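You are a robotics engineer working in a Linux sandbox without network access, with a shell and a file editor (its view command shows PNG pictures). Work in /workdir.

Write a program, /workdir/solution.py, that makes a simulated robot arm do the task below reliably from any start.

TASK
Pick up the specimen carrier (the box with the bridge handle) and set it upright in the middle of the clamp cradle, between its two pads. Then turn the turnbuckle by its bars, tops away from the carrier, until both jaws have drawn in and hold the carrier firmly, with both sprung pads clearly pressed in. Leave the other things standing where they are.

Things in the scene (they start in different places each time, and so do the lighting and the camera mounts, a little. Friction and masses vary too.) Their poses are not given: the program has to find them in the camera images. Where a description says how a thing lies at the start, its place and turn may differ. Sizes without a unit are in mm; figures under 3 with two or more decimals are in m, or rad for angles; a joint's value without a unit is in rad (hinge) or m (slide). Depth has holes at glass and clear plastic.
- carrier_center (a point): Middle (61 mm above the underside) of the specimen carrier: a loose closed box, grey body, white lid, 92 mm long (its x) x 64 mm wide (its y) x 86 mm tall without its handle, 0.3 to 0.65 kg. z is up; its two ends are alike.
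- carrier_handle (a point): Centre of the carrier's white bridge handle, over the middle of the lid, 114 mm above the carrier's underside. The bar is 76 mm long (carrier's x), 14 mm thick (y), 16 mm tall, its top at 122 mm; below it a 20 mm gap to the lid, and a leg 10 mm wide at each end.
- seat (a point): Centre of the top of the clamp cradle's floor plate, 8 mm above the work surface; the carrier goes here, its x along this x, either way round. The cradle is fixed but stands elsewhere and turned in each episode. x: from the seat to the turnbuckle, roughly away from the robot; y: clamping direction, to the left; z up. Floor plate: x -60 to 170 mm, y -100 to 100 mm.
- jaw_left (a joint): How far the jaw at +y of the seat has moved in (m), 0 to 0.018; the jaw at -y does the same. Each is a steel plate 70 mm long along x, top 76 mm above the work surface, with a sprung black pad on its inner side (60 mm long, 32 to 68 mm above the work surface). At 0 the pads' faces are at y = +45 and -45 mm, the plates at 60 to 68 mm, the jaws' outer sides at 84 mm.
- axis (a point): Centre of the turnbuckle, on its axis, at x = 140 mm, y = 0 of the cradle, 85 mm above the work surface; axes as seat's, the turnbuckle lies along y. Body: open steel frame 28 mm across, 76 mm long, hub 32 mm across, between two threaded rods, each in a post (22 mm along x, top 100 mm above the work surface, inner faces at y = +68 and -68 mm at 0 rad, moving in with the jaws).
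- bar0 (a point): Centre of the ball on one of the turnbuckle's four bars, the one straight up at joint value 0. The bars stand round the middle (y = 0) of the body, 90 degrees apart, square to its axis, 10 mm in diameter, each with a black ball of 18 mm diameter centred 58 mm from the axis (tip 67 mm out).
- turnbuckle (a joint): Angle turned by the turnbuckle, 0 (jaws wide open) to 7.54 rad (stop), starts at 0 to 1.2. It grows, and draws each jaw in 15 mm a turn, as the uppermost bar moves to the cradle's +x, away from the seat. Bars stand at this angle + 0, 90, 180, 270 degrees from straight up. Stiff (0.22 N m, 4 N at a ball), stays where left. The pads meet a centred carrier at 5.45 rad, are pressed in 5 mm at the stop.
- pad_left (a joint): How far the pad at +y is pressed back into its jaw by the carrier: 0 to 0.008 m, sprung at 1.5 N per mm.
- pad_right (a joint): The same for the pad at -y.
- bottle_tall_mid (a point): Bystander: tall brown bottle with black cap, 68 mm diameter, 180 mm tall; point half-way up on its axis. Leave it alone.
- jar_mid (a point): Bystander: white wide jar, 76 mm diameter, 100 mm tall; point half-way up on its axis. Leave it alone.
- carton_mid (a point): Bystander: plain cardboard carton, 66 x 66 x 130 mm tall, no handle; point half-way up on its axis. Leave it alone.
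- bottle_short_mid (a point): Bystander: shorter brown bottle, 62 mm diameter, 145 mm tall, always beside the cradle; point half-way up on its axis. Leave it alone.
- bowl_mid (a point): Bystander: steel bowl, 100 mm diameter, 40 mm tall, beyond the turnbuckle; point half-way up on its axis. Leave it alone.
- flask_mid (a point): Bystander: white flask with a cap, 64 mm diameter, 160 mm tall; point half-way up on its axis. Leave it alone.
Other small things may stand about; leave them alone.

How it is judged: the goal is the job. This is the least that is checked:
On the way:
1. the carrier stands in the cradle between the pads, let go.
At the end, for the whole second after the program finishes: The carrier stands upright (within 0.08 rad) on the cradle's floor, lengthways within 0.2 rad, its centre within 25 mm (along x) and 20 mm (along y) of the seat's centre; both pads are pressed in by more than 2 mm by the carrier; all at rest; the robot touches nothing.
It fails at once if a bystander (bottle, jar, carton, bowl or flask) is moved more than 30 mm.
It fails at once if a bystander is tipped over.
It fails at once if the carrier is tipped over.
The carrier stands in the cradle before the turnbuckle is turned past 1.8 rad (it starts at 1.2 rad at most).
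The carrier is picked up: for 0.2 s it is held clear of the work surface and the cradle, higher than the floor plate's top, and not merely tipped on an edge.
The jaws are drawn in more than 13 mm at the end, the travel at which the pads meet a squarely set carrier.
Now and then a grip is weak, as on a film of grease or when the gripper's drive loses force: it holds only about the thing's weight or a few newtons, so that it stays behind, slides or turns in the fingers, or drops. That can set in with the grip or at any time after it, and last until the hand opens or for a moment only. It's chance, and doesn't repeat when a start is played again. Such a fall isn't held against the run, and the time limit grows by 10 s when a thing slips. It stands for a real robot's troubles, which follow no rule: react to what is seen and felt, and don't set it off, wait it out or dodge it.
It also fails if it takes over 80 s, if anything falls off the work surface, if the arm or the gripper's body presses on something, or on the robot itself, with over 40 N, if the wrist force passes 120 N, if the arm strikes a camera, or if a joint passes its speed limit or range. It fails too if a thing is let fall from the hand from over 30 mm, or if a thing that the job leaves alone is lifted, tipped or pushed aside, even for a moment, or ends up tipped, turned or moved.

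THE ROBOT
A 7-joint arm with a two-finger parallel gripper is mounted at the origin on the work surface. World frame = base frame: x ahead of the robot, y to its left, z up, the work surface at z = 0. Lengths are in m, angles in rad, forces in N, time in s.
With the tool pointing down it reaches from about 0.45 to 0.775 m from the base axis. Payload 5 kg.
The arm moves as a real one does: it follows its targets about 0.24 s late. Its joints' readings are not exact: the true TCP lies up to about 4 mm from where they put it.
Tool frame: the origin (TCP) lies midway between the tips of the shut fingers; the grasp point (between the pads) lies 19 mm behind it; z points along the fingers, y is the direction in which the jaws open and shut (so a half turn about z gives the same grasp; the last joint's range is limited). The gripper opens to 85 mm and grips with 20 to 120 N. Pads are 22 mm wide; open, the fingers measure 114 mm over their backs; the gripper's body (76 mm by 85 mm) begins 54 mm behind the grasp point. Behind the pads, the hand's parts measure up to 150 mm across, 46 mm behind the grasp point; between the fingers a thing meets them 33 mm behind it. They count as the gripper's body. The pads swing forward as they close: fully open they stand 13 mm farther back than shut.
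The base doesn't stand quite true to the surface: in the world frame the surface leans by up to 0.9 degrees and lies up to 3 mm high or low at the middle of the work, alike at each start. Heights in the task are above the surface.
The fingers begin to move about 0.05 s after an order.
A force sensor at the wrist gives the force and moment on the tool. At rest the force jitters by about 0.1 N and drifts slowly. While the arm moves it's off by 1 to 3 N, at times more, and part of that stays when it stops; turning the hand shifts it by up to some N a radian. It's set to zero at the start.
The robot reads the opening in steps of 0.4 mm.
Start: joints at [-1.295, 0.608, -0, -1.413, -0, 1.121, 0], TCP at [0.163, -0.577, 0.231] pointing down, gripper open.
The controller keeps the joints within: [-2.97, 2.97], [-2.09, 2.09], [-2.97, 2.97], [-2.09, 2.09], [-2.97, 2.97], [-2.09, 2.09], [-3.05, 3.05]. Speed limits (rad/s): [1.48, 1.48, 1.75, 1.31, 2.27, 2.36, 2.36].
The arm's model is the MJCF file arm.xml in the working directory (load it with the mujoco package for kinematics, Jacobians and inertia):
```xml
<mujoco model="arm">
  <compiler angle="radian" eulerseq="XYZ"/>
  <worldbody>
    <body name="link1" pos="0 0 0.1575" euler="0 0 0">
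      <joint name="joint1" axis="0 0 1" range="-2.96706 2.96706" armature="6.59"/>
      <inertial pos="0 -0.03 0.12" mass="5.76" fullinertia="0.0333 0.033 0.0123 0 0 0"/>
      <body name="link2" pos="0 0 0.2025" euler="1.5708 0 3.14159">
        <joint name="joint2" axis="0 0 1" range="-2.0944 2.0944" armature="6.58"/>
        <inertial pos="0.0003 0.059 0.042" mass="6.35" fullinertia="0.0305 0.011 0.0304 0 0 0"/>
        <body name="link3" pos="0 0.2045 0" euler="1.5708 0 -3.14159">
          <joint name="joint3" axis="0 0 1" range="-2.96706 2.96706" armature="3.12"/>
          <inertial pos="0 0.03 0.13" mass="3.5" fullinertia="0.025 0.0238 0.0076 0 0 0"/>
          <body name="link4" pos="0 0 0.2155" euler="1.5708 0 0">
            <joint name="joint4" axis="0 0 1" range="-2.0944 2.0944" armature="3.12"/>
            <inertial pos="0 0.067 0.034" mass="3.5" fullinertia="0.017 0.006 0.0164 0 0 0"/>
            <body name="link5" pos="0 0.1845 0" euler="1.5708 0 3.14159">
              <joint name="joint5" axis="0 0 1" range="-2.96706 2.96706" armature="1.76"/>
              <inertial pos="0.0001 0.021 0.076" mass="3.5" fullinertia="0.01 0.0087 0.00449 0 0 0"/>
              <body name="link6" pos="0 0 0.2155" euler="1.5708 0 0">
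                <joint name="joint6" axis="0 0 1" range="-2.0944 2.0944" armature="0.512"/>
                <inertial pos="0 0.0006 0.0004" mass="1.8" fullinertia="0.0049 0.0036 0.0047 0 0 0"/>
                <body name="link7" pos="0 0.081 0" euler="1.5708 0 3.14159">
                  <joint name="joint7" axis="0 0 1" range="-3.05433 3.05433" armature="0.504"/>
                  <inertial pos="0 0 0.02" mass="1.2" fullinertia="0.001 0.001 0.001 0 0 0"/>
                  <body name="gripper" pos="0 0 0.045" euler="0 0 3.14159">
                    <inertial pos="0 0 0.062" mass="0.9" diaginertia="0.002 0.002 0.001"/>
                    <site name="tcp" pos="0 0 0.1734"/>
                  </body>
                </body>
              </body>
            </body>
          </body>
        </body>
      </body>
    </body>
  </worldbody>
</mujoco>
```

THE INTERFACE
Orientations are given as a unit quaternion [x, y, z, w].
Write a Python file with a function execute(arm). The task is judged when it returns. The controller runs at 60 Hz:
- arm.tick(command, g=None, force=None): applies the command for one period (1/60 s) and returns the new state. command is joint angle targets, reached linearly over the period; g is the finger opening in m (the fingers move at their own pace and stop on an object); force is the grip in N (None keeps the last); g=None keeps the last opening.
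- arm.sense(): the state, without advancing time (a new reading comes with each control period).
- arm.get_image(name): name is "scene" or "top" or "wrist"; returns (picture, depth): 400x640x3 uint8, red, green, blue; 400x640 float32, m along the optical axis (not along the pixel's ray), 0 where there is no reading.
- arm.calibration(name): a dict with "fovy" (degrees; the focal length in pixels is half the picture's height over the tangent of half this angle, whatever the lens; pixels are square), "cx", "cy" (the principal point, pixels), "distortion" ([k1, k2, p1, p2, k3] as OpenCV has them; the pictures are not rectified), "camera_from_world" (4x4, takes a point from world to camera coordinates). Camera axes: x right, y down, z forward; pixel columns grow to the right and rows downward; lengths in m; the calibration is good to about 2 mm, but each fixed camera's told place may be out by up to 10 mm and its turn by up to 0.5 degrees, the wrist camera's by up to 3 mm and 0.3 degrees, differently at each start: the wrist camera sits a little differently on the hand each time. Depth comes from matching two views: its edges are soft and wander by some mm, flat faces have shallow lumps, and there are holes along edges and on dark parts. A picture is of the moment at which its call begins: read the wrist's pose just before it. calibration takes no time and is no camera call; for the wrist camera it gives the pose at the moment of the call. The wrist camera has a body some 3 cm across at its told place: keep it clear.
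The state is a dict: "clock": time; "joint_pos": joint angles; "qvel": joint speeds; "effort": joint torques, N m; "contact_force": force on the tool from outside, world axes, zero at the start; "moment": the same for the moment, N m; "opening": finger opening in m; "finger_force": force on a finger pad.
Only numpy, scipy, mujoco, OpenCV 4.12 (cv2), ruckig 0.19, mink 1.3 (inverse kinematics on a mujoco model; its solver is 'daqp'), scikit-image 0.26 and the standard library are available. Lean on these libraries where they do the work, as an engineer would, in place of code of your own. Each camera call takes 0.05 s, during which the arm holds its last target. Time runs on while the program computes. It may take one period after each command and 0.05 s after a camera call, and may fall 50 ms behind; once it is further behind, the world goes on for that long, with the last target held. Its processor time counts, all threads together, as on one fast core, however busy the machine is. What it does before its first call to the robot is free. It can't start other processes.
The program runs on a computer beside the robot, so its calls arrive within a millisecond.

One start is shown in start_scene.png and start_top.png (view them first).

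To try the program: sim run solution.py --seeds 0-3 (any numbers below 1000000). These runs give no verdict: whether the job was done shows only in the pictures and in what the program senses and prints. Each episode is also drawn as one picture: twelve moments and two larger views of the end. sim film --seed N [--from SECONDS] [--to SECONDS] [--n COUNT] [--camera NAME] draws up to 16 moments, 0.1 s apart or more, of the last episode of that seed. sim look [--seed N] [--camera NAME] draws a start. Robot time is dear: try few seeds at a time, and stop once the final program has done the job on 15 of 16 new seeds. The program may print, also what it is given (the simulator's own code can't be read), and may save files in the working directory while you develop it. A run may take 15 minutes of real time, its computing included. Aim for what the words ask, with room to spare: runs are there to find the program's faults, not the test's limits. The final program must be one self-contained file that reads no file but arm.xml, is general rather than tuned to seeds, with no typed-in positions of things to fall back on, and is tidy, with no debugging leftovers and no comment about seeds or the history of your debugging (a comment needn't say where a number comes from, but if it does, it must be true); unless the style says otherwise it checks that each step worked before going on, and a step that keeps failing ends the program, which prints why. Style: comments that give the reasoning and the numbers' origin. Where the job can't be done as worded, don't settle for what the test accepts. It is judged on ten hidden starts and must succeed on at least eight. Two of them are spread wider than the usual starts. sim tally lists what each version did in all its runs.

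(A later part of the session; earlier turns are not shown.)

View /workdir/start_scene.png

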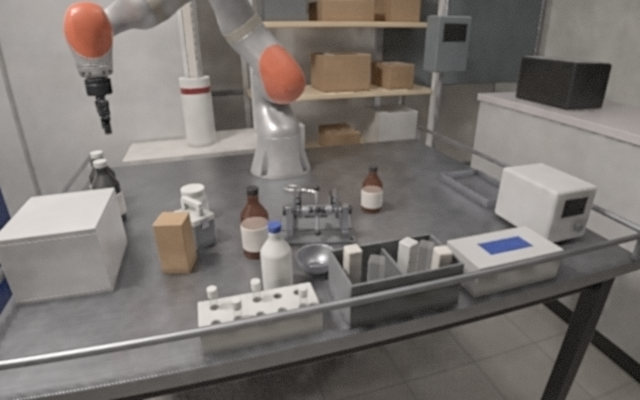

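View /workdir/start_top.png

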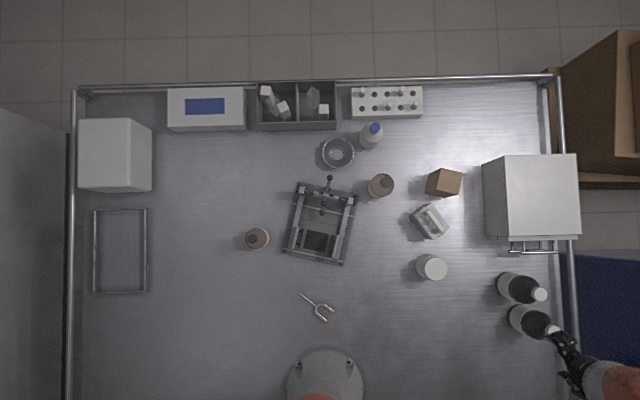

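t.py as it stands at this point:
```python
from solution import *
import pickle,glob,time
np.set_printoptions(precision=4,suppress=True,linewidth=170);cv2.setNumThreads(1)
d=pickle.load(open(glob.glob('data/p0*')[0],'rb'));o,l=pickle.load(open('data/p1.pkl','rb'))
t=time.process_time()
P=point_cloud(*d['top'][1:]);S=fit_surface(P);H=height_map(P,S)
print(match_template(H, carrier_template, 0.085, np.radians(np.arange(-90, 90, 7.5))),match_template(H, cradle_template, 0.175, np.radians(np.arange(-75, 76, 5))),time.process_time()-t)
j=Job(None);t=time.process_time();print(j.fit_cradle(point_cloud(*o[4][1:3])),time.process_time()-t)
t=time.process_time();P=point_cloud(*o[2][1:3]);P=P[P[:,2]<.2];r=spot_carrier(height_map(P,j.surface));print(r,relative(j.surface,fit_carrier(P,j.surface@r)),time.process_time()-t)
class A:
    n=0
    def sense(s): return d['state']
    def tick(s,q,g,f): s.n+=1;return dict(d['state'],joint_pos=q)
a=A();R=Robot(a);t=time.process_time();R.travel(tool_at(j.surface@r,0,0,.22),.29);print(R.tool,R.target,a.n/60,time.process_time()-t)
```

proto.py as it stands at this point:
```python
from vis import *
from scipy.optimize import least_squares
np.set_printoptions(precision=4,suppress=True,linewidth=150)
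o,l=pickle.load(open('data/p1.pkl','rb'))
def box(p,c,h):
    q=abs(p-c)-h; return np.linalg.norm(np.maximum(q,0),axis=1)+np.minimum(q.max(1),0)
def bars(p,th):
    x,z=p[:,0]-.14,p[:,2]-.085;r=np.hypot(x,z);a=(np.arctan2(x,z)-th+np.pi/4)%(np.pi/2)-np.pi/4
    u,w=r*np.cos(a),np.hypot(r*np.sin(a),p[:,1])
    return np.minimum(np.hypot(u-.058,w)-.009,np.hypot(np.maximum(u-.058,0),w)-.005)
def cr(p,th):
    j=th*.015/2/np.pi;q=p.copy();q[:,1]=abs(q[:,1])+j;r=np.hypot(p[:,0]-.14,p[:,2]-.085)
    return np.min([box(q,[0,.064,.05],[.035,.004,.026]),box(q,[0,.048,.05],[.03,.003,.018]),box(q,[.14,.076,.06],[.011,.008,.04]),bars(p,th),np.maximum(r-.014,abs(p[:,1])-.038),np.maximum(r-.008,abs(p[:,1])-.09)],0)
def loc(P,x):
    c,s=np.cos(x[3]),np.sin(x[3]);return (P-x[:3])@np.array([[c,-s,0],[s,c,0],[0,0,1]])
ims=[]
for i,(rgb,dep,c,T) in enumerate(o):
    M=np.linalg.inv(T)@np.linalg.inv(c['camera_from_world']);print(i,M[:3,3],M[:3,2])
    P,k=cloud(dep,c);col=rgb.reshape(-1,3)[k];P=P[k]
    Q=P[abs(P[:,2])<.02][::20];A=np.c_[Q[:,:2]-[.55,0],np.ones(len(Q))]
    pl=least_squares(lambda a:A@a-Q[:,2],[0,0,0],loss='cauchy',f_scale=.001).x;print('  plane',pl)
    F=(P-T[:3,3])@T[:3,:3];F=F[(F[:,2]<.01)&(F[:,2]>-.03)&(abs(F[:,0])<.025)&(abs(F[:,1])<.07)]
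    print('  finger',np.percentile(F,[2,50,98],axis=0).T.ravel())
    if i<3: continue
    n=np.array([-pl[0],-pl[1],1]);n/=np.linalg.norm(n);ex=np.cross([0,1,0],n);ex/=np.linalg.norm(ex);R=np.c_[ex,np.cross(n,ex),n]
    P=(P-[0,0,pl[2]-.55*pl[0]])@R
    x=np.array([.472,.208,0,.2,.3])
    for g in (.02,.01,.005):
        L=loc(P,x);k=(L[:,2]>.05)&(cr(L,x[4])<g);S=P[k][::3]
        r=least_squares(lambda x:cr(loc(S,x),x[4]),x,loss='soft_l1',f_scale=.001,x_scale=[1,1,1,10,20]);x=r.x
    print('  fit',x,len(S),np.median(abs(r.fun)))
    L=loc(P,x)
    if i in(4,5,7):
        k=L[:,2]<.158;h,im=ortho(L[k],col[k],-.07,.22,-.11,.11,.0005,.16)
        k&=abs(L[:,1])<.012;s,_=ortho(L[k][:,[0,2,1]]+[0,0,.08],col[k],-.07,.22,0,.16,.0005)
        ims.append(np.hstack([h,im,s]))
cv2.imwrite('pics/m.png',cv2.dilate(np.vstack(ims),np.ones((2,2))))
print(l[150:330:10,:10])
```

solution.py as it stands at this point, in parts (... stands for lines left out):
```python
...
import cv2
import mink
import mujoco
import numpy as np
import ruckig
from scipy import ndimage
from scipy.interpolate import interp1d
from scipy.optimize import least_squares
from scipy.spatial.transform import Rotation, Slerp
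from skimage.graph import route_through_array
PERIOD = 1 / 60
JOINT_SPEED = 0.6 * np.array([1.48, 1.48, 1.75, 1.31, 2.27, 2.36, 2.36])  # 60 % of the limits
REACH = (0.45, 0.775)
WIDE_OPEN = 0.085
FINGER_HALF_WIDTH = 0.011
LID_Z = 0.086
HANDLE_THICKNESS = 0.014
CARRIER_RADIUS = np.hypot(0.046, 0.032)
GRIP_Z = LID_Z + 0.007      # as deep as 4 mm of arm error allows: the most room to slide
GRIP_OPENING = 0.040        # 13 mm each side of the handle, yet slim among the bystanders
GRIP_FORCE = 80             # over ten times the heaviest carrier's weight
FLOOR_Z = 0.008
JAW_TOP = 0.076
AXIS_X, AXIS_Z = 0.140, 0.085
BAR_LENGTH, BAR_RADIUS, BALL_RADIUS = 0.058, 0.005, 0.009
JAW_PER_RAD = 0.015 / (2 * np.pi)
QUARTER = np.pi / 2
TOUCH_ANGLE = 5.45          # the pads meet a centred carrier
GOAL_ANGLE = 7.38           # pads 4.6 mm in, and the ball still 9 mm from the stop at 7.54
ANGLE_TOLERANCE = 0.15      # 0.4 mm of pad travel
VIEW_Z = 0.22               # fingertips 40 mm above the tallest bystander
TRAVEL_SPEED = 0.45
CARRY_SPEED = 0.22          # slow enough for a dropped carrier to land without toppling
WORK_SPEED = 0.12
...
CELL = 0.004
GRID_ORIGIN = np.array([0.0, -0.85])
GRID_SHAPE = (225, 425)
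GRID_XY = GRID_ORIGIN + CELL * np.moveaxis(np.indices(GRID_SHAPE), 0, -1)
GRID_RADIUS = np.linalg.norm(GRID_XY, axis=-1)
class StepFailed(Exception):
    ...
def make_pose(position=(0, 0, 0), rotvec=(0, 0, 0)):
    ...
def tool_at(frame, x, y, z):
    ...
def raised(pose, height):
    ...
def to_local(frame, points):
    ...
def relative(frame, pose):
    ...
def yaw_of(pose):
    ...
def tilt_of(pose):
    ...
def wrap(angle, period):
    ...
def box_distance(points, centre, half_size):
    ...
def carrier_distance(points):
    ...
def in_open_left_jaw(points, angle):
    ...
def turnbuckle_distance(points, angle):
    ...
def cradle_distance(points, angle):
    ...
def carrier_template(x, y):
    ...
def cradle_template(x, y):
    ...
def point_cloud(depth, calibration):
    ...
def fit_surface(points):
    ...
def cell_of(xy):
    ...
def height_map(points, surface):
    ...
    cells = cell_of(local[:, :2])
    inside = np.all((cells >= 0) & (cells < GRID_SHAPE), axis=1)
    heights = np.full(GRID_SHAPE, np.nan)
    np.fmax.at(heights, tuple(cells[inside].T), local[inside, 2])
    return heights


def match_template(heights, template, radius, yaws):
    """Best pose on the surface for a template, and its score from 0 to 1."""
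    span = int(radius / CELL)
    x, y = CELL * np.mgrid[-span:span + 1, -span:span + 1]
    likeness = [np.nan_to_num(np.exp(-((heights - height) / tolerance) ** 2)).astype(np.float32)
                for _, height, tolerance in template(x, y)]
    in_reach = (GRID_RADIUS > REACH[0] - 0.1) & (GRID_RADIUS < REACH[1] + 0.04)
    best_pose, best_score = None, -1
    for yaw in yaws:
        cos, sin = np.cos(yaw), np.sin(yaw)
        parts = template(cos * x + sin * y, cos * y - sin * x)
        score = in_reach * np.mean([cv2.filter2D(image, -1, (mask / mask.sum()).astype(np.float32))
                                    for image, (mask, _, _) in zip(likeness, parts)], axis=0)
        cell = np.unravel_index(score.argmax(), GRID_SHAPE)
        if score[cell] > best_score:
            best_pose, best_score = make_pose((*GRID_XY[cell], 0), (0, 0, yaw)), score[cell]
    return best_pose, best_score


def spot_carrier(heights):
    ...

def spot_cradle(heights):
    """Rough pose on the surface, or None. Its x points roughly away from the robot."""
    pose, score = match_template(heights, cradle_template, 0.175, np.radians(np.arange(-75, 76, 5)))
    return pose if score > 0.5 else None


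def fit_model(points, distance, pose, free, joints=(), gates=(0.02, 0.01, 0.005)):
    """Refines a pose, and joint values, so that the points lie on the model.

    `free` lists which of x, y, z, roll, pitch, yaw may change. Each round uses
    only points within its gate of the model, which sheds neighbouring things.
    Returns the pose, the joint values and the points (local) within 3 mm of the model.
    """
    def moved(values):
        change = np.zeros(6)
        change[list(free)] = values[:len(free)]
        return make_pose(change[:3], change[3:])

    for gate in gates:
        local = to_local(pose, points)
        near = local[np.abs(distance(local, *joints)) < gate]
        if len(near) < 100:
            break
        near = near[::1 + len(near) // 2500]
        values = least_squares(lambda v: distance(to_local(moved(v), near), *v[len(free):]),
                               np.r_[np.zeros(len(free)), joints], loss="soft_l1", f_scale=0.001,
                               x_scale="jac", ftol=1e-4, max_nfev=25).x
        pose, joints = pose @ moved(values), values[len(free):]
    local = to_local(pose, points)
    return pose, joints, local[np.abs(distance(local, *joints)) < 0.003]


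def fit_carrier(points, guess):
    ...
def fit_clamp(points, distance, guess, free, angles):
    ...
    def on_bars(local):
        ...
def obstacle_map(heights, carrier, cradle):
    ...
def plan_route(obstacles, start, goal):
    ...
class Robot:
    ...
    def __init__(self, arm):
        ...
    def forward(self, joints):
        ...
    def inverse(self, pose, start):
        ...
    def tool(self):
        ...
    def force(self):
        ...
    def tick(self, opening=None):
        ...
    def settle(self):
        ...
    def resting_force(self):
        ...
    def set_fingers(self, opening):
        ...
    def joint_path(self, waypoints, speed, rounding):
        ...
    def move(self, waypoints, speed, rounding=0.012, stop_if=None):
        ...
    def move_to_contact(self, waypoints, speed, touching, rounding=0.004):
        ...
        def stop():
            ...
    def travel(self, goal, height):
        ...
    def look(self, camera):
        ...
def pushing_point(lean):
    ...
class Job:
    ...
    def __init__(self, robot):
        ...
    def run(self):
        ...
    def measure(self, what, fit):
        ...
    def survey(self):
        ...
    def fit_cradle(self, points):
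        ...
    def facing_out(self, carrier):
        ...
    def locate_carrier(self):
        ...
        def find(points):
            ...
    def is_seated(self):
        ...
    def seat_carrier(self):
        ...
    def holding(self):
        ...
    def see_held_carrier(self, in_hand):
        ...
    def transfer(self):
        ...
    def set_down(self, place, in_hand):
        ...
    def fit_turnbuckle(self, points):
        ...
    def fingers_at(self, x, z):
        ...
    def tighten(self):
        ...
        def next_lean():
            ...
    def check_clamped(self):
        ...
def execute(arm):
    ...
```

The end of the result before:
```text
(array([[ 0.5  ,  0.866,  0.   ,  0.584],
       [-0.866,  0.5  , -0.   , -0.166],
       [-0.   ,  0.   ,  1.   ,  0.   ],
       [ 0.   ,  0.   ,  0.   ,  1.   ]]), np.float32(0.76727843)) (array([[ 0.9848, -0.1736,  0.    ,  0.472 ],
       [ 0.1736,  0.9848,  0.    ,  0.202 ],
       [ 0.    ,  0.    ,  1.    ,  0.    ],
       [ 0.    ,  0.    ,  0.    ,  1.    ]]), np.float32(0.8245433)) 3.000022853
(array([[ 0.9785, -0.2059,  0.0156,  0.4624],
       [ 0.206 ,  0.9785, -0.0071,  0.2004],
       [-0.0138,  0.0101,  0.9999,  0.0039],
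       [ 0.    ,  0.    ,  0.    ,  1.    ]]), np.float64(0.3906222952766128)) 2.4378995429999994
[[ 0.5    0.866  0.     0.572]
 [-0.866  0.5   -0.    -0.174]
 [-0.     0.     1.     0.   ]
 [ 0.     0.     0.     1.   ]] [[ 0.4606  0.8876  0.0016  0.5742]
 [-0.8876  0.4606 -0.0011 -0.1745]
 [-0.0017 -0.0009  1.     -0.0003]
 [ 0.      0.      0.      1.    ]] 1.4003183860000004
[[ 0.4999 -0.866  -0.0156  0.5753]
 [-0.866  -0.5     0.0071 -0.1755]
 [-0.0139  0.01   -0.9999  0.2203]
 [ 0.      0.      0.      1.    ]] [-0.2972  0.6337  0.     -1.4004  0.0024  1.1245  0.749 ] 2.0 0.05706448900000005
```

```bash
cd /workdir; python - <<'E'
s=open('solution.py').read()
a=s.index('def match_template');b=s.index('def fit_model')
s=s[:a]+'''def match_template(heights, template, peak_x, yaws):
    """Best pose on the surface for a template, or None if it matches less than half.

    Only poses are tried that put the thing's peak (handle or hub, at `peak_x`
    in its frame) on a cell of about that height, within the arm's reach.
    """
    peaks = np.argwhere((heights > 0.09) & (heights < 0.15)
                        & (GRID_RADIUS > REACH[0] - 0.1) & (GRID_RADIUS < REACH[1] + 0.04))
    if len(peaks) == 0:
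        return None
    x, y = CELL * np.mgrid[-40:41, -40:41]
    regions = [(np.c_[x[mask] - peak_x, y[mask]][::1 + mask.sum() // 80],
                np.nan_to_num(np.exp(-((heights - height) / tolerance) ** 2)))
               for mask, height, tolerance in template(x, y)]
    flat = np.array([GRID_SHAPE[1], 1])
    best_pose, best_score = None, 0.5
    for yaw in yaws:
        turn = make_pose(rotvec=(0, 0, yaw))[:2, :2]
        scores = np.zeros(len(peaks))
        for offsets, likeness in regions:
            cells = np.add.outer(peaks @ flat, np.rint(offsets @ turn.T / CELL).astype(int) @ flat)
            scores += likeness.take(cells, mode="clip").mean(axis=1) / len(regions)
        if scores.max() > best_score:
            origin = GRID_XY[tuple(peaks[scores.argmax()])] - peak_x * turn[:, 0]
            best_pose, best_score = make_pose((*origin, 0), (0, 0, yaw)), scores.max()
    return best_pose


def spot_carrier(heights):
    """Rough pose on the surface, or None. The ends are alike: half a turn is searched."""
    return match_template(heights, carrier_template, 0, np.radians(np.arange(-90, 90, 6)))


def spot_cradle(heights):
    """Rough pose on the surface, or None. Its x points roughly away from the robot."""
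    return match_template(heights, cradle_template, AXIS_X, np.radians(np.arange(-75, 76, 3)))


'''+s[b:]
open('solution.py','w').write(s)
t=open('t.py').read()
import re
t=re.sub(r"print\(match_template.*","print(spot_carrier(H),spot_cradle(H),time.process_time()-t)",t);open('t.py','w').write(t)
E
cat > mk.sh <<'E'
sed 's/^    return best_pose$/    print("      score %.2f"%best_score); return best_pose/' solution.py | cat - devtail.py $1 > dev.py
E
python t.py; sh mk.sh; time sim run dev.py --seeds 0-1
```

```text
[[ 0.5    0.866  0.     0.584]
 [-0.866  0.5   -0.    -0.17 ]
 [-0.     0.     1.     0.   ]
 [ 0.     0.     0.     1.   ]] [[ 0.9781 -0.2079  0.      0.4711]
 [ 0.2079  0.9781  0.      0.2009]
 [ 0.      0.      1.      0.    ]
 [ 0.      0.      0.      1.    ]] 0.698902887
(array([[ 0.9782, -0.2069,  0.0156,  0.4623],
       [ 0.207 ,  0.9783, -0.0071,  0.2003],
       [-0.0138,  0.0101,  0.9999,  0.0039],
       [ 0.    ,  0.    ,  0.    ,  1.    ]]), np.float64(0.3908771238567309)) 0.705561742
[[ 0.5    0.866  0.     0.576]
 [-0.866  0.5   -0.    -0.178]
 [-0.     0.     1.     0.   ]
 [ 0.     0.     0.     1.   ]] [[ 0.4606  0.8876  0.0016  0.5742]
 [-0.8876  0.4606 -0.0011 -0.1745]
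 [-0.0017 -0.0009  1.     -0.0003]
 [ 0.      0.      0.      1.    ]] 0.7782365410000001
[[ 0.4999 -0.866  -0.0156  0.5793]
 [-0.866  -0.5     0.0071 -0.1795]
 [-0.0139  0.01   -0.9999  0.2202]
 [ 0.      0.      0.      1.    ]] [-0.3015  0.6446  0.     -1.3821  0.0023  1.1319  0.7447] 2.0 0.04339949699999979
seed 0: ran (43.54 s, 0.39 s of it while the program computed)
  peaks (forces smoothed over 0.04 s; joint_speed as a share of its limit): {'wrist_N': 19.76, 'joint_speed': 0.5}
  printed:
          score 0.74
          score 0.83
          score 0.89
      3.7 fit_cradle [462.303 200.324   3.935   0.009   0.015   0.208] 0.388 
          score 0.90
      5.6 locate_carrier [  32.4   -388.61     0.604    0.001   -0.001   -1.312] Fmax 4.4
          route 19 0.096
      8.2 see_held_carrier [  1.036  -1.278 -93.375   0.01   -0.008  -0.002] 
     11.5 see_held_carrier [  0.968  -1.458 -93.33    0.009  -0.007   0.004] 
     14.1 set_down None Fmax 5.0
          score 0.55
     16.3 locate_carrier [-0.62   0.317  8.428  0.004  0.002  0.008] Fmax 5.1
     18.0 fit_turnbuckle [462.15  199.985   3.957] 0.383 exp 0.388 F 12.4 
     21.5 fit_turnbuckle [462.255 200.438   4.156] 1.032 exp 1.097 F 12.5 
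     26.0 fit_turnbuckle [462.631 200.445   4.072] 2.598 exp 2.668 F 22.8 
     30.5 fit_turnbuckle [462.215 200.188   4.235] 4.180 exp 4.238 F 21.8 
     35.0 fit_turnbuckle [462.672 200.291   4.182] 5.738 exp 5.809 F 21.6 
     40.1 fit_turnbuckle [462.191 200.145   4.235] 7.318 exp 7.380 F 22.4 
          score 0.53
     42.2 locate_carrier [-0.4   -0.042  8.12   0.001  0.002  0.006] Fmax 3.9
    Clamped at 7.32 rad; pads pressed in by about [4.4 4.5] mm.
    data/r_514367671672.pkl
seed 1: ran (45.86 s, 0.46 s of it while the program computed)
  peaks (forces smoothed over 0.04 s; joint_speed as a share of its limit): {'wrist_N': 17.66, 'joint_speed': 0.6}
  printed:
          score 0.77
          score 0.77
          score 0.90
      3.5 fit_cradle [426.997  92.885   4.168   0.007   0.015   0.313] 0.380 
          score 0.91
      6.1 locate_carrier [ -22.042 -461.618   -0.895    0.003    0.003    1.5  ] Fmax 4.7
          route 24 0.204
      8.7 see_held_carrier [  0.686   0.536 -93.71   -0.003   0.003  -0.008] 
     12.9 see_held_carrier [  1.159   0.536 -93.857  -0.005  -0.004  -0.013] 
     16.5 set_down None Fmax 7.5
          score 0.56
     18.8 locate_carrier [-0.163 -0.493  8.362  0.004  0.002  0.025] Fmax 4.7
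     20.4 fit_turnbuckle [426.893  92.715   4.188] 0.374 exp 0.380 F 13.7 
     23.8 fit_turnbuckle [426.994  92.885   4.219] 1.031 exp 1.097 F 11.9 
     28.3 fit_turnbuckle [427.603  93.061   4.077] 2.596 exp 2.668 F 19.7 
     32.8 fit_turnbuckle [426.981  92.925   4.154] 4.184 exp 4.238 F 18.6 
     37.2 fit_turnbuckle [427.703  92.92    4.019] 5.736 exp 5.809 F 19.0 
     42.3 fit_turnbuckle [426.96   92.878   4.22 ] 7.328 exp 7.380 F 20.1 
          score 0.54
     44.6 locate_carrier [ 0.099 -0.146  8.348  0.003 -0.     0.008] Fmax 4.7
    Clamped at 7.33 rad; pads pressed in by about [4.3 4.6] mm.
    data/r_516771361145.pkl
seed 0 drawn, picture: /workdir/pics/film_4_0.png
seed 1 drawn, picture: /workdir/pics/film_4_1.png
2 run

real	1m6.727s
user	0m0.035s
sys	0m0.012s
```

View /workdir/pics/film_4_1.png

```bash
cd /workdir; cat > lg.py <<'E'
import sys,pickle,numpy as np,mujoco
np.set_printoptions(precision=1,suppress=True,linewidth=170)
L,im,R=pickle.load(open(sys.argv[1],'rb'));a,b,st=float(sys.argv[2]),float(sys.argv[3]),int(sys.argv[4])
m=mujoco.MjModel.from_xml_path('arm.xml');d=mujoco.MjData(m)
def fk(q): d.qpos[:]=q;mujoco.mj_kinematics(m,d);return d.site_xpos[0]*1000
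for r in L[(L[:,0]>a)&(L[:,0]<b)][::st]: print('%.2f'%r[0],fk(r[1:8]),fk(r[8:15]),'F',r[15:18],'M',r[18:21]*100,'op %.1f ff %.1f'%(r[21]*1000,r[22]))
E
cat > sh.py <<'E'
import sys,pickle,numpy as np,cv2
L,im,R=pickle.load(open(sys.argv[1],'rb'))
I=[cv2.putText(im[int(i)][3][...,::-1].copy(),'%.1f'%im[int(i)][1],(5,25),0,.8,(0,255,255),2) for i in sys.argv[2:]]
if len(I)%2:I.append(I[0]*0)
cv2.imwrite('pics/m.png',np.vstack([np.hstack(I[i:i+2]) for i in range(0,len(I),2)]))
E
f=data/r_514367671672.pkl; python lg.py $f 6.5 9 6; echo; python lg.py $f 13 18 6; echo;  python lg.py $f 22 25.2 4; python sh.py $f 3 5 6 8 11 12
```

View /workdir/pics/m.png

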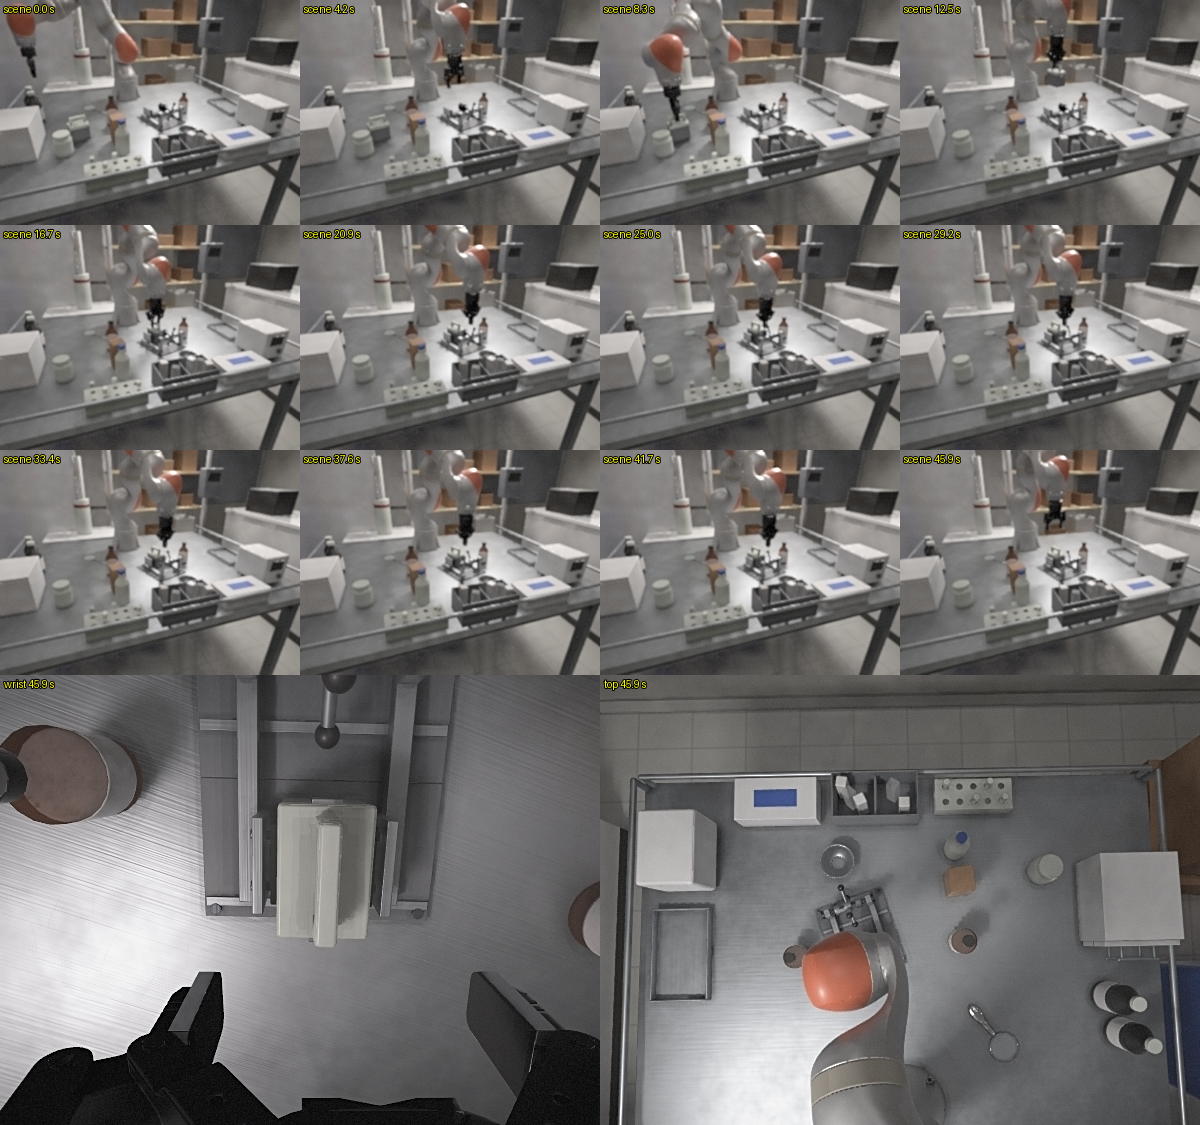

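```text
6.51 [ 575.8 -173.9   93.1] [ 576.1 -173.8  116.7] F [-2.4 -0.6 -1.7] M [-1.1 -0.6  0.4] op 40.2 ff 0.0
6.61 [ 575.8 -173.9   93. ] [ 575.9 -173.8  104.7] F [-0.8 -0.1 -1.3] M [-1.5 -0.4  0.1] op 40.2 ff 0.0
6.71 [ 575.8 -173.9   93. ] [ 575.8 -173.9   98.3] F [ 0.5  0.4 -0.1] M [ 0.3 -1.6  0.9] op 40.2 ff 0.0
6.81 [ 575.8 -173.9   93. ] [ 575.8 -173.9   95.3] F [-0.4 -0.1 -0.5] M [-0.3  0.5  0.8] op 40.2 ff 0.0
6.91 [ 575.8 -173.9   93. ] [ 575.8 -173.9   94. ] F [-0.7  0.5  0. ] M [ 0.2 -0.3  0.4] op 40.2 ff 0.0
7.01 [ 575.8 -173.9   93. ] [ 575.8 -173.9   93.4] F [-0.6  0.2  0. ] M [-0.   0.1  0.2] op 40.2 ff 0.0
7.11 [ 575.8 -173.9   93. ] [ 575.8 -173.9   93.2] F [-0.6  0.5 -0.1] M [0.1 0.4 0.6] op 31.5 ff 0.0
7.21 [ 575.8 -173.9   93. ] [ 575.8 -173.9   93.1] F [1.4 0.9 1.2] M [ 10.5 -25.1  -0.2] op 16.5 ff 0.5
7.31 [ 575.8 -173.9   93. ] [ 575.8 -173.9   93.1] F [-0.5  0.5  0.9] M [-3.1 13.9  0.4] op 12.6 ff 79.6
7.41 [ 575.8 -173.9   93. ] [ 575.8 -173.9   93.1] F [-0.7  0.4  1.4] M [-3.6 16.7 -0.2] op 12.6 ff 79.6
7.51 [ 575.8 -173.9   94.9] [ 575.7 -173.9   93.1] F [-0.6  0.4  0.3] M [-5.5 15.  -0.1] op 12.6 ff 79.6
7.61 [ 575.8 -173.9  100.5] [ 575.6 -173.9   93.5] F [-0.4  0.4 -4.2] M [1.3 0.1 0.4] op 12.6 ff 79.0
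7.71 [ 575.8 -173.9  106.1] [ 575.6 -173.9   95.9] F [-0.5  0.9 -4. ] M [ 0.4 -0.2  0.6] op 12.6 ff 79.0
7.81 [ 575.8 -173.9  108. ] [ 575.6 -173.9  100. ] F [ 0.1  0.7 -3.6] M [ 0.  -0.4  0.1] op 12.6 ff 79.0
7.91 [ 575.8 -173.9  108. ] [ 575.7 -173.9  103.8] F [-0.4  1.  -2.4] M [-0.5 -1.1  0.8] op 12.6 ff 79.0
8.01 [ 575.8 -173.9  108. ] [ 575.7 -173.9  106. ] F [-0.6 -0.1 -3.2] M [-0.3 -0.5  0.7] op 12.6 ff 79.0
8.11 [ 575.8 -173.9  108. ] [ 575.7 -173.9  107. ] F [-0.2  0.2 -3.1] M [-1.1 -0.4  0.3] op 12.6 ff 79.0
8.31 [ 575.8 -173.9  108.1] [ 575.7 -173.9  107.7] F [-0.4  0.1 -3.2] M [-1.3 -0.8 -0.3] op 12.6 ff 79.0
8.41 [ 575.9 -173.9  111.4] [ 575.7 -173.9  107.8] F [-0.4  0.1 -3.3] M [-1.  -0.5  0.1] op 12.6 ff 79.0
8.51 [ 576.4 -174.1  123.2] [ 575.6 -173.9  108.9] F [-0.5  1.  -4.3] M [-0.3 -0.6 -0.2] op 12.6 ff 79.0
8.61 [ 577.2 -174.3  142.8] [ 575.8 -173.9  113.8] F [-0.5 -0.8 -6. ] M [-1.1  0.5 -0.6] op 12.6 ff 79.0
8.71 [ 578.  -174.5  164.7] [ 576.3 -174.1  124.7] F [-0.5 -1.  -3.4] M [-0.3  0.5 -0.2] op 12.6 ff 79.0
8.81 [ 577.8 -171.7  183.3] [ 577.2 -174.3  141. ] F [ 0.2  0.4 -5. ] M [-2.2  0.4  0.4] op 12.6 ff 79.0
8.91 [ 574.4 -157.7  189.5] [ 577.8 -173.6  159.4] F [-0.2 -2.  -2.2] M [-11.4  -3.4  -0.3] op 12.6 ff 79.0

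13.01 [463.1 201.7 109.3] [463.  201.7 109.5] F [-1.3 -1.1 -3.2] M [-2.4  1.7  0.8] op 12.6 ff 79.0
13.11 [463.1 201.7 109.3] [463.  201.7 109.3] F [-1.3 -0.7 -3.2] M [-2.1  1.4  1.5] op 12.6 ff 79.0
13.21 [463.1 201.7 109.2] [463.  201.7 109.2] F [-1.4 -0.9 -3.1] M [-2.3  1.9  1.2] op 12.6 ff 79.0
13.31 [463.1 201.7 108.9] [463.  201.7 109.2] F [-1.4 -0.9 -3.2] M [-3.   1.6  2.1] op 12.6 ff 79.0
13.41 [463.1 201.7 108.3] [463.  201.7 109. ] F [-1.5 -0.9 -3.1] M [-2.2  2.3  1.7] op 12.6 ff 79.0
13.51 [463.1 201.7 107.7] [463.  201.7 108.7] F [-1.7 -0.6 -3.1] M [-2.5  2.3  1.1] op 12.6 ff 79.0
13.61 [463.1 201.7 107.1] [463.  201.7 108.3] F [-1.6 -0.7 -3.2] M [-2.5  2.9  2. ] op 12.6 ff 79.0
13.71 [463.1 201.7 106.5] [463.  201.7 107.7] F [-1.7 -0.9 -3.2] M [-2.8  2.   1.7] op 12.6 ff 79.0
13.81 [463.1 201.7 105.9] [463.  201.7 107.2] F [-1.7 -1.  -3.1] M [-2.6  2.   1.4] op 12.6 ff 79.0
13.91 [463.1 201.7 105.3] [463.  201.7 106.6] F [-1.7 -0.9 -3.1] M [-2.7  2.   1.4] op 12.6 ff 79.0
14.01 [463.1 201.7 104.7] [463.  201.7 106. ] F [-1.8 -0.7 -2.9] M [-2.3  2.3  1.7] op 12.6 ff 79.0
14.11 [463.  201.7 105.6] [463.  201.7 105.4] F [-3.8 -1.4  5.5] M [-11.1  38.    1.1] op 12.6 ff 80.2
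14.21 [463.  201.7 105.6] [463.1 201.7 105.2] F [-1.6 -0.7  0.2] M [-2.1  2.8  2. ] op 20.9 ff 0.0
14.31 [463.  201.7 105.6] [463.1 201.7 105.4] F [-1.7 -0.7  0.4] M [-2.7  3.4  1.7] op 35.9 ff 0.0
14.41 [463.  201.7 105.6] [463.1 201.7 105.5] F [-1.6 -0.8  0.2] M [-3.   3.3  1.4] op 40.2 ff 0.0
14.51 [463.  201.7 105.6] [463.  201.7 105.5] F [-1.7 -0.7  0.3] M [-2.4  3.3  1.9] op 40.2 ff 0.0
14.61 [463.  201.7 110.3] [463.  201.7 105.6] F [-1.6 -0.9  0.1] M [-2.3  2.5  1.1] op 40.2 ff 0.0
14.71 [463.  201.7 131.3] [462.9 201.7 107.1] F [-1.7 -0.8 -1.3] M [-1.8  2.8  1.4] op 40.2 ff 0.0
14.81 [462.9 201.7 167.9] [462.9 201.6 115.3] F [-1.2  0.  -1.5] M [-3.2  2.4  1.1] op 40.2 ff 0.0
14.91 [461.7 200.7 203.7] [463.2 201.8 135.1] F [-3.  -2.2 -3.4] M [-3.3  2.6  1.8] op 40.2 ff 0.0
15.01 [457.6 197.8 220.7] [463.5 201.8 163.7] F [-2.  -2.  -0.6] M [-0.7  0.9  2.2] op 40.2 ff 0.0
15.11 [456.1 196.7 224.8] [462.  200.7 190.3] F [-2.4  0.7  3.3] M [-1.9  5.2  1.3] op 40.2 ff 0.0
15.21 [456.1 196.7 224.8] [459.6 198.9 208. ] F [-2.1 -1.4  2.2] M [-4.6  5.2  1.5] op 40.2 ff 0.0
15.31 [456.1 196.7 224.8] [457.9 197.7 217.2] F [-2.4 -1.1  0.4] M [-5.1  4.2  1.8] op 40.2 ff 0.0
15.41 [456.1 196.7 224.8] [456.9 197.1 221.5] F [-1.7 -1.4  1. ] M [-4.6  5.2  1.7] op 40.2 ff 0.0
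15.51 [456.1 196.7 224.8] [456.5 196.9 223.4] F [-1.8 -1.   0.1] M [-4.1  4.3  1.2] op 40.2 ff 0.0
15.61 [456.1 196.7 224.8] [456.3 196.7 224.2] F [-1.4 -1.1 -0. ] M [-4.6  2.9  1.1] op 40.2 ff 0.0
15.71 [456.1 196.7 224.8] [456.2 196.7 224.6] F [-1.2 -0.8  0.1] M [-4.2  2.4  1. ] op 40.2 ff 0.0
15.81 [456.1 196.7 224.8] [456.1 196.7 224.7] F [-1.4 -0.9 -0. ] M [-3.9  3.1  2.3] op 50.8 ff 0.0
15.91 [456.1 196.7 224.8] [456.1 196.7 224.8] F [-1.4 -0.7 -0.2] M [-3.7  3.1  2.5] op 65.4 ff 0.0
16.01 [456.1 196.7 224.8] [456.1 196.7 224.8] F [-1.5 -0.7 -0.1] M [-3.8  2.9  1.7] op 79.2 ff 0.0
16.11 [456.1 196.7 224.8] [456.1 196.7 224.8] F [-1.5 -0.8 -0.2] M [-2.7  2.   1.3] op 85.1 ff 0.0
16.21 [456.1 196.7 224.8] [456.1 196.7 224.8] F [-1.5 -0.8 -0.2] M [-4.4  2.8  1. ] op 85.1 ff 0.0
16.43 [456.9 196.8 224.5] [456.1 196.7 224.8] F [-1.5 -0.8 -0.1] M [-4.3  2.4  1.4] op 79.6 ff 0.0
16.52 [463.5 198.4 221.7] [456.3 196.7 224.7] F [-1.9 -0.6  0.2] M [-4.2  4.3  1. ] op 65.8 ff 0.0
16.62 [477.9 201.8 215.6] [458.7 197.3 223.8] F [-2.5 -0.8 -0.1] M [-5.1  9.2  1.7] op 51.2 ff 0.0
16.73 [497.4 206.3 207.4] [465.8 199.  220.9] F [-2.9  0.2  0.3] M [-6.3  9.5  1.8] op 35.5 ff 0.0
16.82 [517.2 210.9 199. ] [478.5 202.  215.8] F [-1.7  0.1  1.5] M [-4.4  7.   1.4] op 19.7 ff 0.0
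16.93 [537.  215.6 190.7] [494.9 205.9 209.1] F [-1.1 -1.3 -0.4] M [-4.7  5.3  0.8] op 4.3 ff 0.0
17.02 [556.8 220.2 182.3] [513.2 210.2 201.5] F [-2.2 -0.6  1.8] M [-3.   4.2  1.4] op 0.0 ff 0.0
17.12 [575.9 224.7 174.2] [532.4 214.8 193.5] F [-2.3  0.1  2.8] M [-4.   4.5  2.3] op 0.0 ff 0.0
17.23 [589.4 227.8 168.5] [551.8 219.3 185.4] F [-0.8 -1.2 -0.9] M [-4.5  1.8  1.9] op 0.0 ff 0.0
17.32 [594.9 229.1 166.2] [569.2 223.3 177.8] F [-1.6 -0.  -0.3] M [-3.3 -2.9  1.5] op 0.0 ff 0.0
17.43 [595.4 229.2 166. ] [581.9 226.2 172.2] F [-1.1 -0.2 -1.7] M [-2.4 -2.1  1.9] op 0.0 ff 0.0
17.52 [595.4 229.2 166. ] [589.1 227.8 168.9] F [-0.8  0.2 -1.7] M [-3.6 -0.1  1.6] op 0.0 ff 0.0
17.62 [595.4 229.2 166. ] [592.6 228.6 167.2] F [-1.3 -0.1 -1. ] M [-3.7  1.5  1.5] op 0.0 ff 0.0
17.73 [595.4 229.2 166. ] [594.2 229.  166.5] F [-2.  -0.7 -0.3] M [-3.   2.4  2.2] op 0.0 ff 0.0
17.82 [595.4 229.2 166. ] [594.9 229.1 166.2] F [-1.6 -0.6 -0.1] M [-3.5  4.   2.2] op 0.0 ff 0.0
17.98 [595.4 229.2 166. ] [595.2 229.2 166.1] F [-1.9 -0.5  0. ] M [-3.1  3.3  2. ] op 0.0 ff 0.0

22.01 [544.5 218.8 143.8] [545.3 218.8 158. ] F [-1.6 -0.1  0.7] M [-3.1  4.   2. ] op 0.0 ff 0.0
22.07 [544.4 218.9 139.2] [545.  218.8 154.1] F [-1.5 -1.3  0.9] M [-3.2  3.5  1.6] op 0.0 ff 0.0
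22.14 [544.3 218.9 134.5] [544.8 218.8 149.9] F [-1.  -0.5 -0.2] M [-4.2  2.7  1.4] op 0.0 ff 0.0
22.21 [544.3 218.9 129.9] [544.7 218.9 145.5] F [-1.5 -0.7 -0.6] M [-3.3  2.9  1.1] op 0.0 ff 0.0
22.27 [544.2 219.  125.2] [544.6 218.9 140.9] F [-1.9 -0.7  0.4] M [-3.5  3.3  1.4] op 0.0 ff 0.0
22.34 [544.6 219.1 121.3] [544.5 218.9 136.4] F [-1.5 -0.3 -0.1] M [-4.1  2.5  1.9] op 0.0 ff 0.0
22.41 [546.6 219.5 119.5] [544.4 219.  131.8] F [-2.  -0.7 -0.3] M [-4.   3.4  1.4] op 0.0 ff 0.0
22.48 [550.  220.3 120.2] [544.7 219.  127.7] F [-2.2 -1.  -0.6] M [-3.7  3.9  1.1] op 0.0 ff 0.0
22.54 [553.9 221.1 122.4] [545.6 219.3 124.6] F [-2.2 -0.5 -0.9] M [-3.7  4.8  1.6] op 0.0 ff 0.0
22.61 [557.6 221.8 125. ] [547.5 219.7 123. ] F [-3.  -1.1 -0.1] M [-4.7  4.9  1.8] op 0.0 ff 0.0
22.68 [561.4 222.6 127.6] [550.1 220.3 122.8] F [-2.  -1.3 -0.6] M [-5.2  4.6  1.7] op 0.0 ff 0.0
22.74 [565.3 223.4 129.9] [553.2 220.9 123.7] F [-2.  -0.8  0.4] M [-4.3  3.8  1.6] op 0.0 ff 0.0
22.81 [569.4 224.2 132. ] [556.1 221.5 125.2] F [-12.   -3.    6.1] M [-50.7 202.    3.2] op 0.0 ff 5.1
22.88 [573.6 225.1 133.8] [559.5 222.2 127.1] F [-13.9  -3.3  12.7] M [-71.9 257.4   3.5] op 0.0 ff 6.7
22.94 [577.9 226.  135.2] [563.4 223.  129.2] F [-13.9  -3.3  13.2] M [-69.3 228.2   2.9] op 0.0 ff 6.0
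23.01 [582.4 226.9 135.9] [567.5 223.9 131.1] F [-12.   -3.1  10.6] M [-58.8 187.6   2.8] op 0.0 ff 4.9
23.07 [586.9 227.9 135.8] [571.8 224.8 132.8] F [-10.3  -3.6  10.2] M [-52.5 158.3   2.3] op 0.0 ff 4.2
23.14 [591.4 228.9 135.2] [576.1 225.7 134. ] F [-8.7 -2.5  8.1] M [-44.6 134.9   2.7] op 0.0 ff 3.5
23.21 [595.8 229.8 134.1] [580.5 226.6 134.7] F [-8.1 -1.9  6.8] M [-37.7 120.7   2.5] op 0.0 ff 3.1
23.27 [600.1 230.7 132.6] [584.9 227.5 134.9] F [-7.3 -2.5  6.1] M [-35.5 110.1   2.6] op 0.0 ff 2.8
23.34 [604.1 231.6 130.5] [589.4 228.5 134.6] F [-6.1 -2.   5.9] M [-32.3 100.9   2.6] op 0.0 ff 2.6
23.41 [607.7 232.4 127.7] [593.7 229.4 133.7] F [-6.  -2.2  5.5] M [-30.6  93.8   1.8] op 0.0 ff 2.4
23.48 [610.8 233.1 124.4] [597.9 230.3 132.4] F [-5.8 -2.5  4.7] M [-27.2  87.9   2.2] op 0.0 ff 2.3
23.54 [613.1 233.6 120.5] [601.9 231.2 130.4] F [-4.8 -1.3  4.3] M [-26.3  82.6   1.9] op 0.0 ff 2.1
23.61 [614.9 234.  116.5] [605.4 231.9 127.9] F [-5.4 -2.   4.6] M [-26.   91.9   2.6] op 0.0 ff 2.7
23.68 [617.3 234.6 113.5] [608.7 232.7 125.1] F [-6.2 -1.6 10.6] M [-20.5  59.7   2. ] op 0.0 ff 3.9
23.74 [620.7 235.3 112.2] [611.5 233.3 121.9] F [-3.8 -1.1 11.2] M [-13.8  40.3   2.4] op 0.0 ff 4.0
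23.81 [623.8 236.  111.9] [614.1 233.9 118.9] F [-1.7 -1.  11.2] M [-10.   17.7   1.9] op -0.0 ff 4.2
23.88 [625.8 236.4 111.8] [617.1 234.5 116.5] F [-2.  -1.2 10.6] M [-8.6  9.1  1.7] op -0.0 ff 4.1
23.94 [626.6 236.5 111.8] [619.6 235.1 114.7] F [-4.2 -1.5  5.7] M [-16.4  82.5   2.4] op -0.0 ff 3.5
24.01 [626.7 236.6 111.8] [621.6 235.5 113.3] F [-9.  -1.7  1.6] M [-29.2 161.9   2.8] op -0.0 ff 3.0
24.07 [626.7 236.6 111.8] [623.1 235.8 112.5] F [-9.1 -1.5  0.2] M [-33.6 166.8   2.9] op 0.0 ff 2.7
24.14 [626.7 236.6 111.8] [624.3 236.1 112.1] F [-8.5 -2.   1.6] M [-31.8 157.5   3. ] op 0.0 ff 2.6
24.21 [626.7 236.6 111.8] [625.1 236.2 111.9] F [-8.1 -2.1  1.6] M [-31.2 153.8   2.7] op 0.0 ff 2.5
24.27 [626.7 236.6 111.8] [625.5 236.3 111.8] F [-8.1 -2.2  1.7] M [-32.  152.1   2.7] op 0.0 ff 2.5
24.34 [626.7 236.6 111.8] [625.8 236.4 111.7] F [-8.2 -2.4  1.9] M [-31.1 146.2   3.1] op 0.0 ff 2.4
24.41 [626.7 236.6 111.8] [625.9 236.4 111.7] F [-8.2 -2.2  1.6] M [-32.7 149.8   2.9] op 0.0 ff 2.4
24.48 [626.7 236.6 111.8] [626.  236.4 111.6] F [-8.3 -2.3  1.7] M [-31.8 149.8   3.1] op 0.0 ff 2.4
24.54 [626.5 236.5 113.2] [626.  236.5 111.6] F [-8.  -2.2  1.8] M [-30.9 145.9   2.5] op 0.0 ff 2.4
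24.61 [625.9 236.3 118.1] [626.1 236.5 111.8] F [-6.  -1.7  1.1] M [-22.5 107.5   2.4] op 0.0 ff 1.8
24.68 [624.7 236.  126.8] [626.3 236.5 112.8] F [-1.7 -0.6 -0.3] M [-3.8  1.8  1.6] op 0.0 ff 0.0
24.74 [623.1 235.5 139.2] [626.1 236.4 115.4] F [-2.5 -1.4 -1.1] M [-3.8  2.5  1.4] op 0.0 ff 0.0
24.81 [621.3 235.  153.5] [625.4 236.2 120.5] F [-2.6 -0.2 -1.4] M [-3.8  1.9  1.4] op 0.0 ff 0.0
24.88 [616.3 233.8 164.5] [624.4 235.9 128.5] F [-1.8  0.  -0.7] M [-4.   3.   0.9] op 0.0 ff 0.0
24.94 [604.  231.2 166.1] [623.  235.5 138.6] F [-0.6  0.3 -0.6] M [-2.1 -2.8  1.6] op 0.0 ff 0.0
25.01 [590.9 228.4 166.3] [619.6 234.7 148.3] F [-0.7 -2.   1.1] M [-2.2 -5.2  0.9] op 0.0 ff 0.0
25.07 [577.4 225.6 166.5] [613.1 233.3 155.4] F [ 0.5 -0.4  0.9] M [-1.7 -2.3  1.4] op 0.0 ff 0.0
25.14 [565.  222.9 166.7] [604.1 231.4 160. ] F [-1.2 -1.6  1.4] M [-2.8 -1.9  1.7] op 0.0 ff 0.0
```

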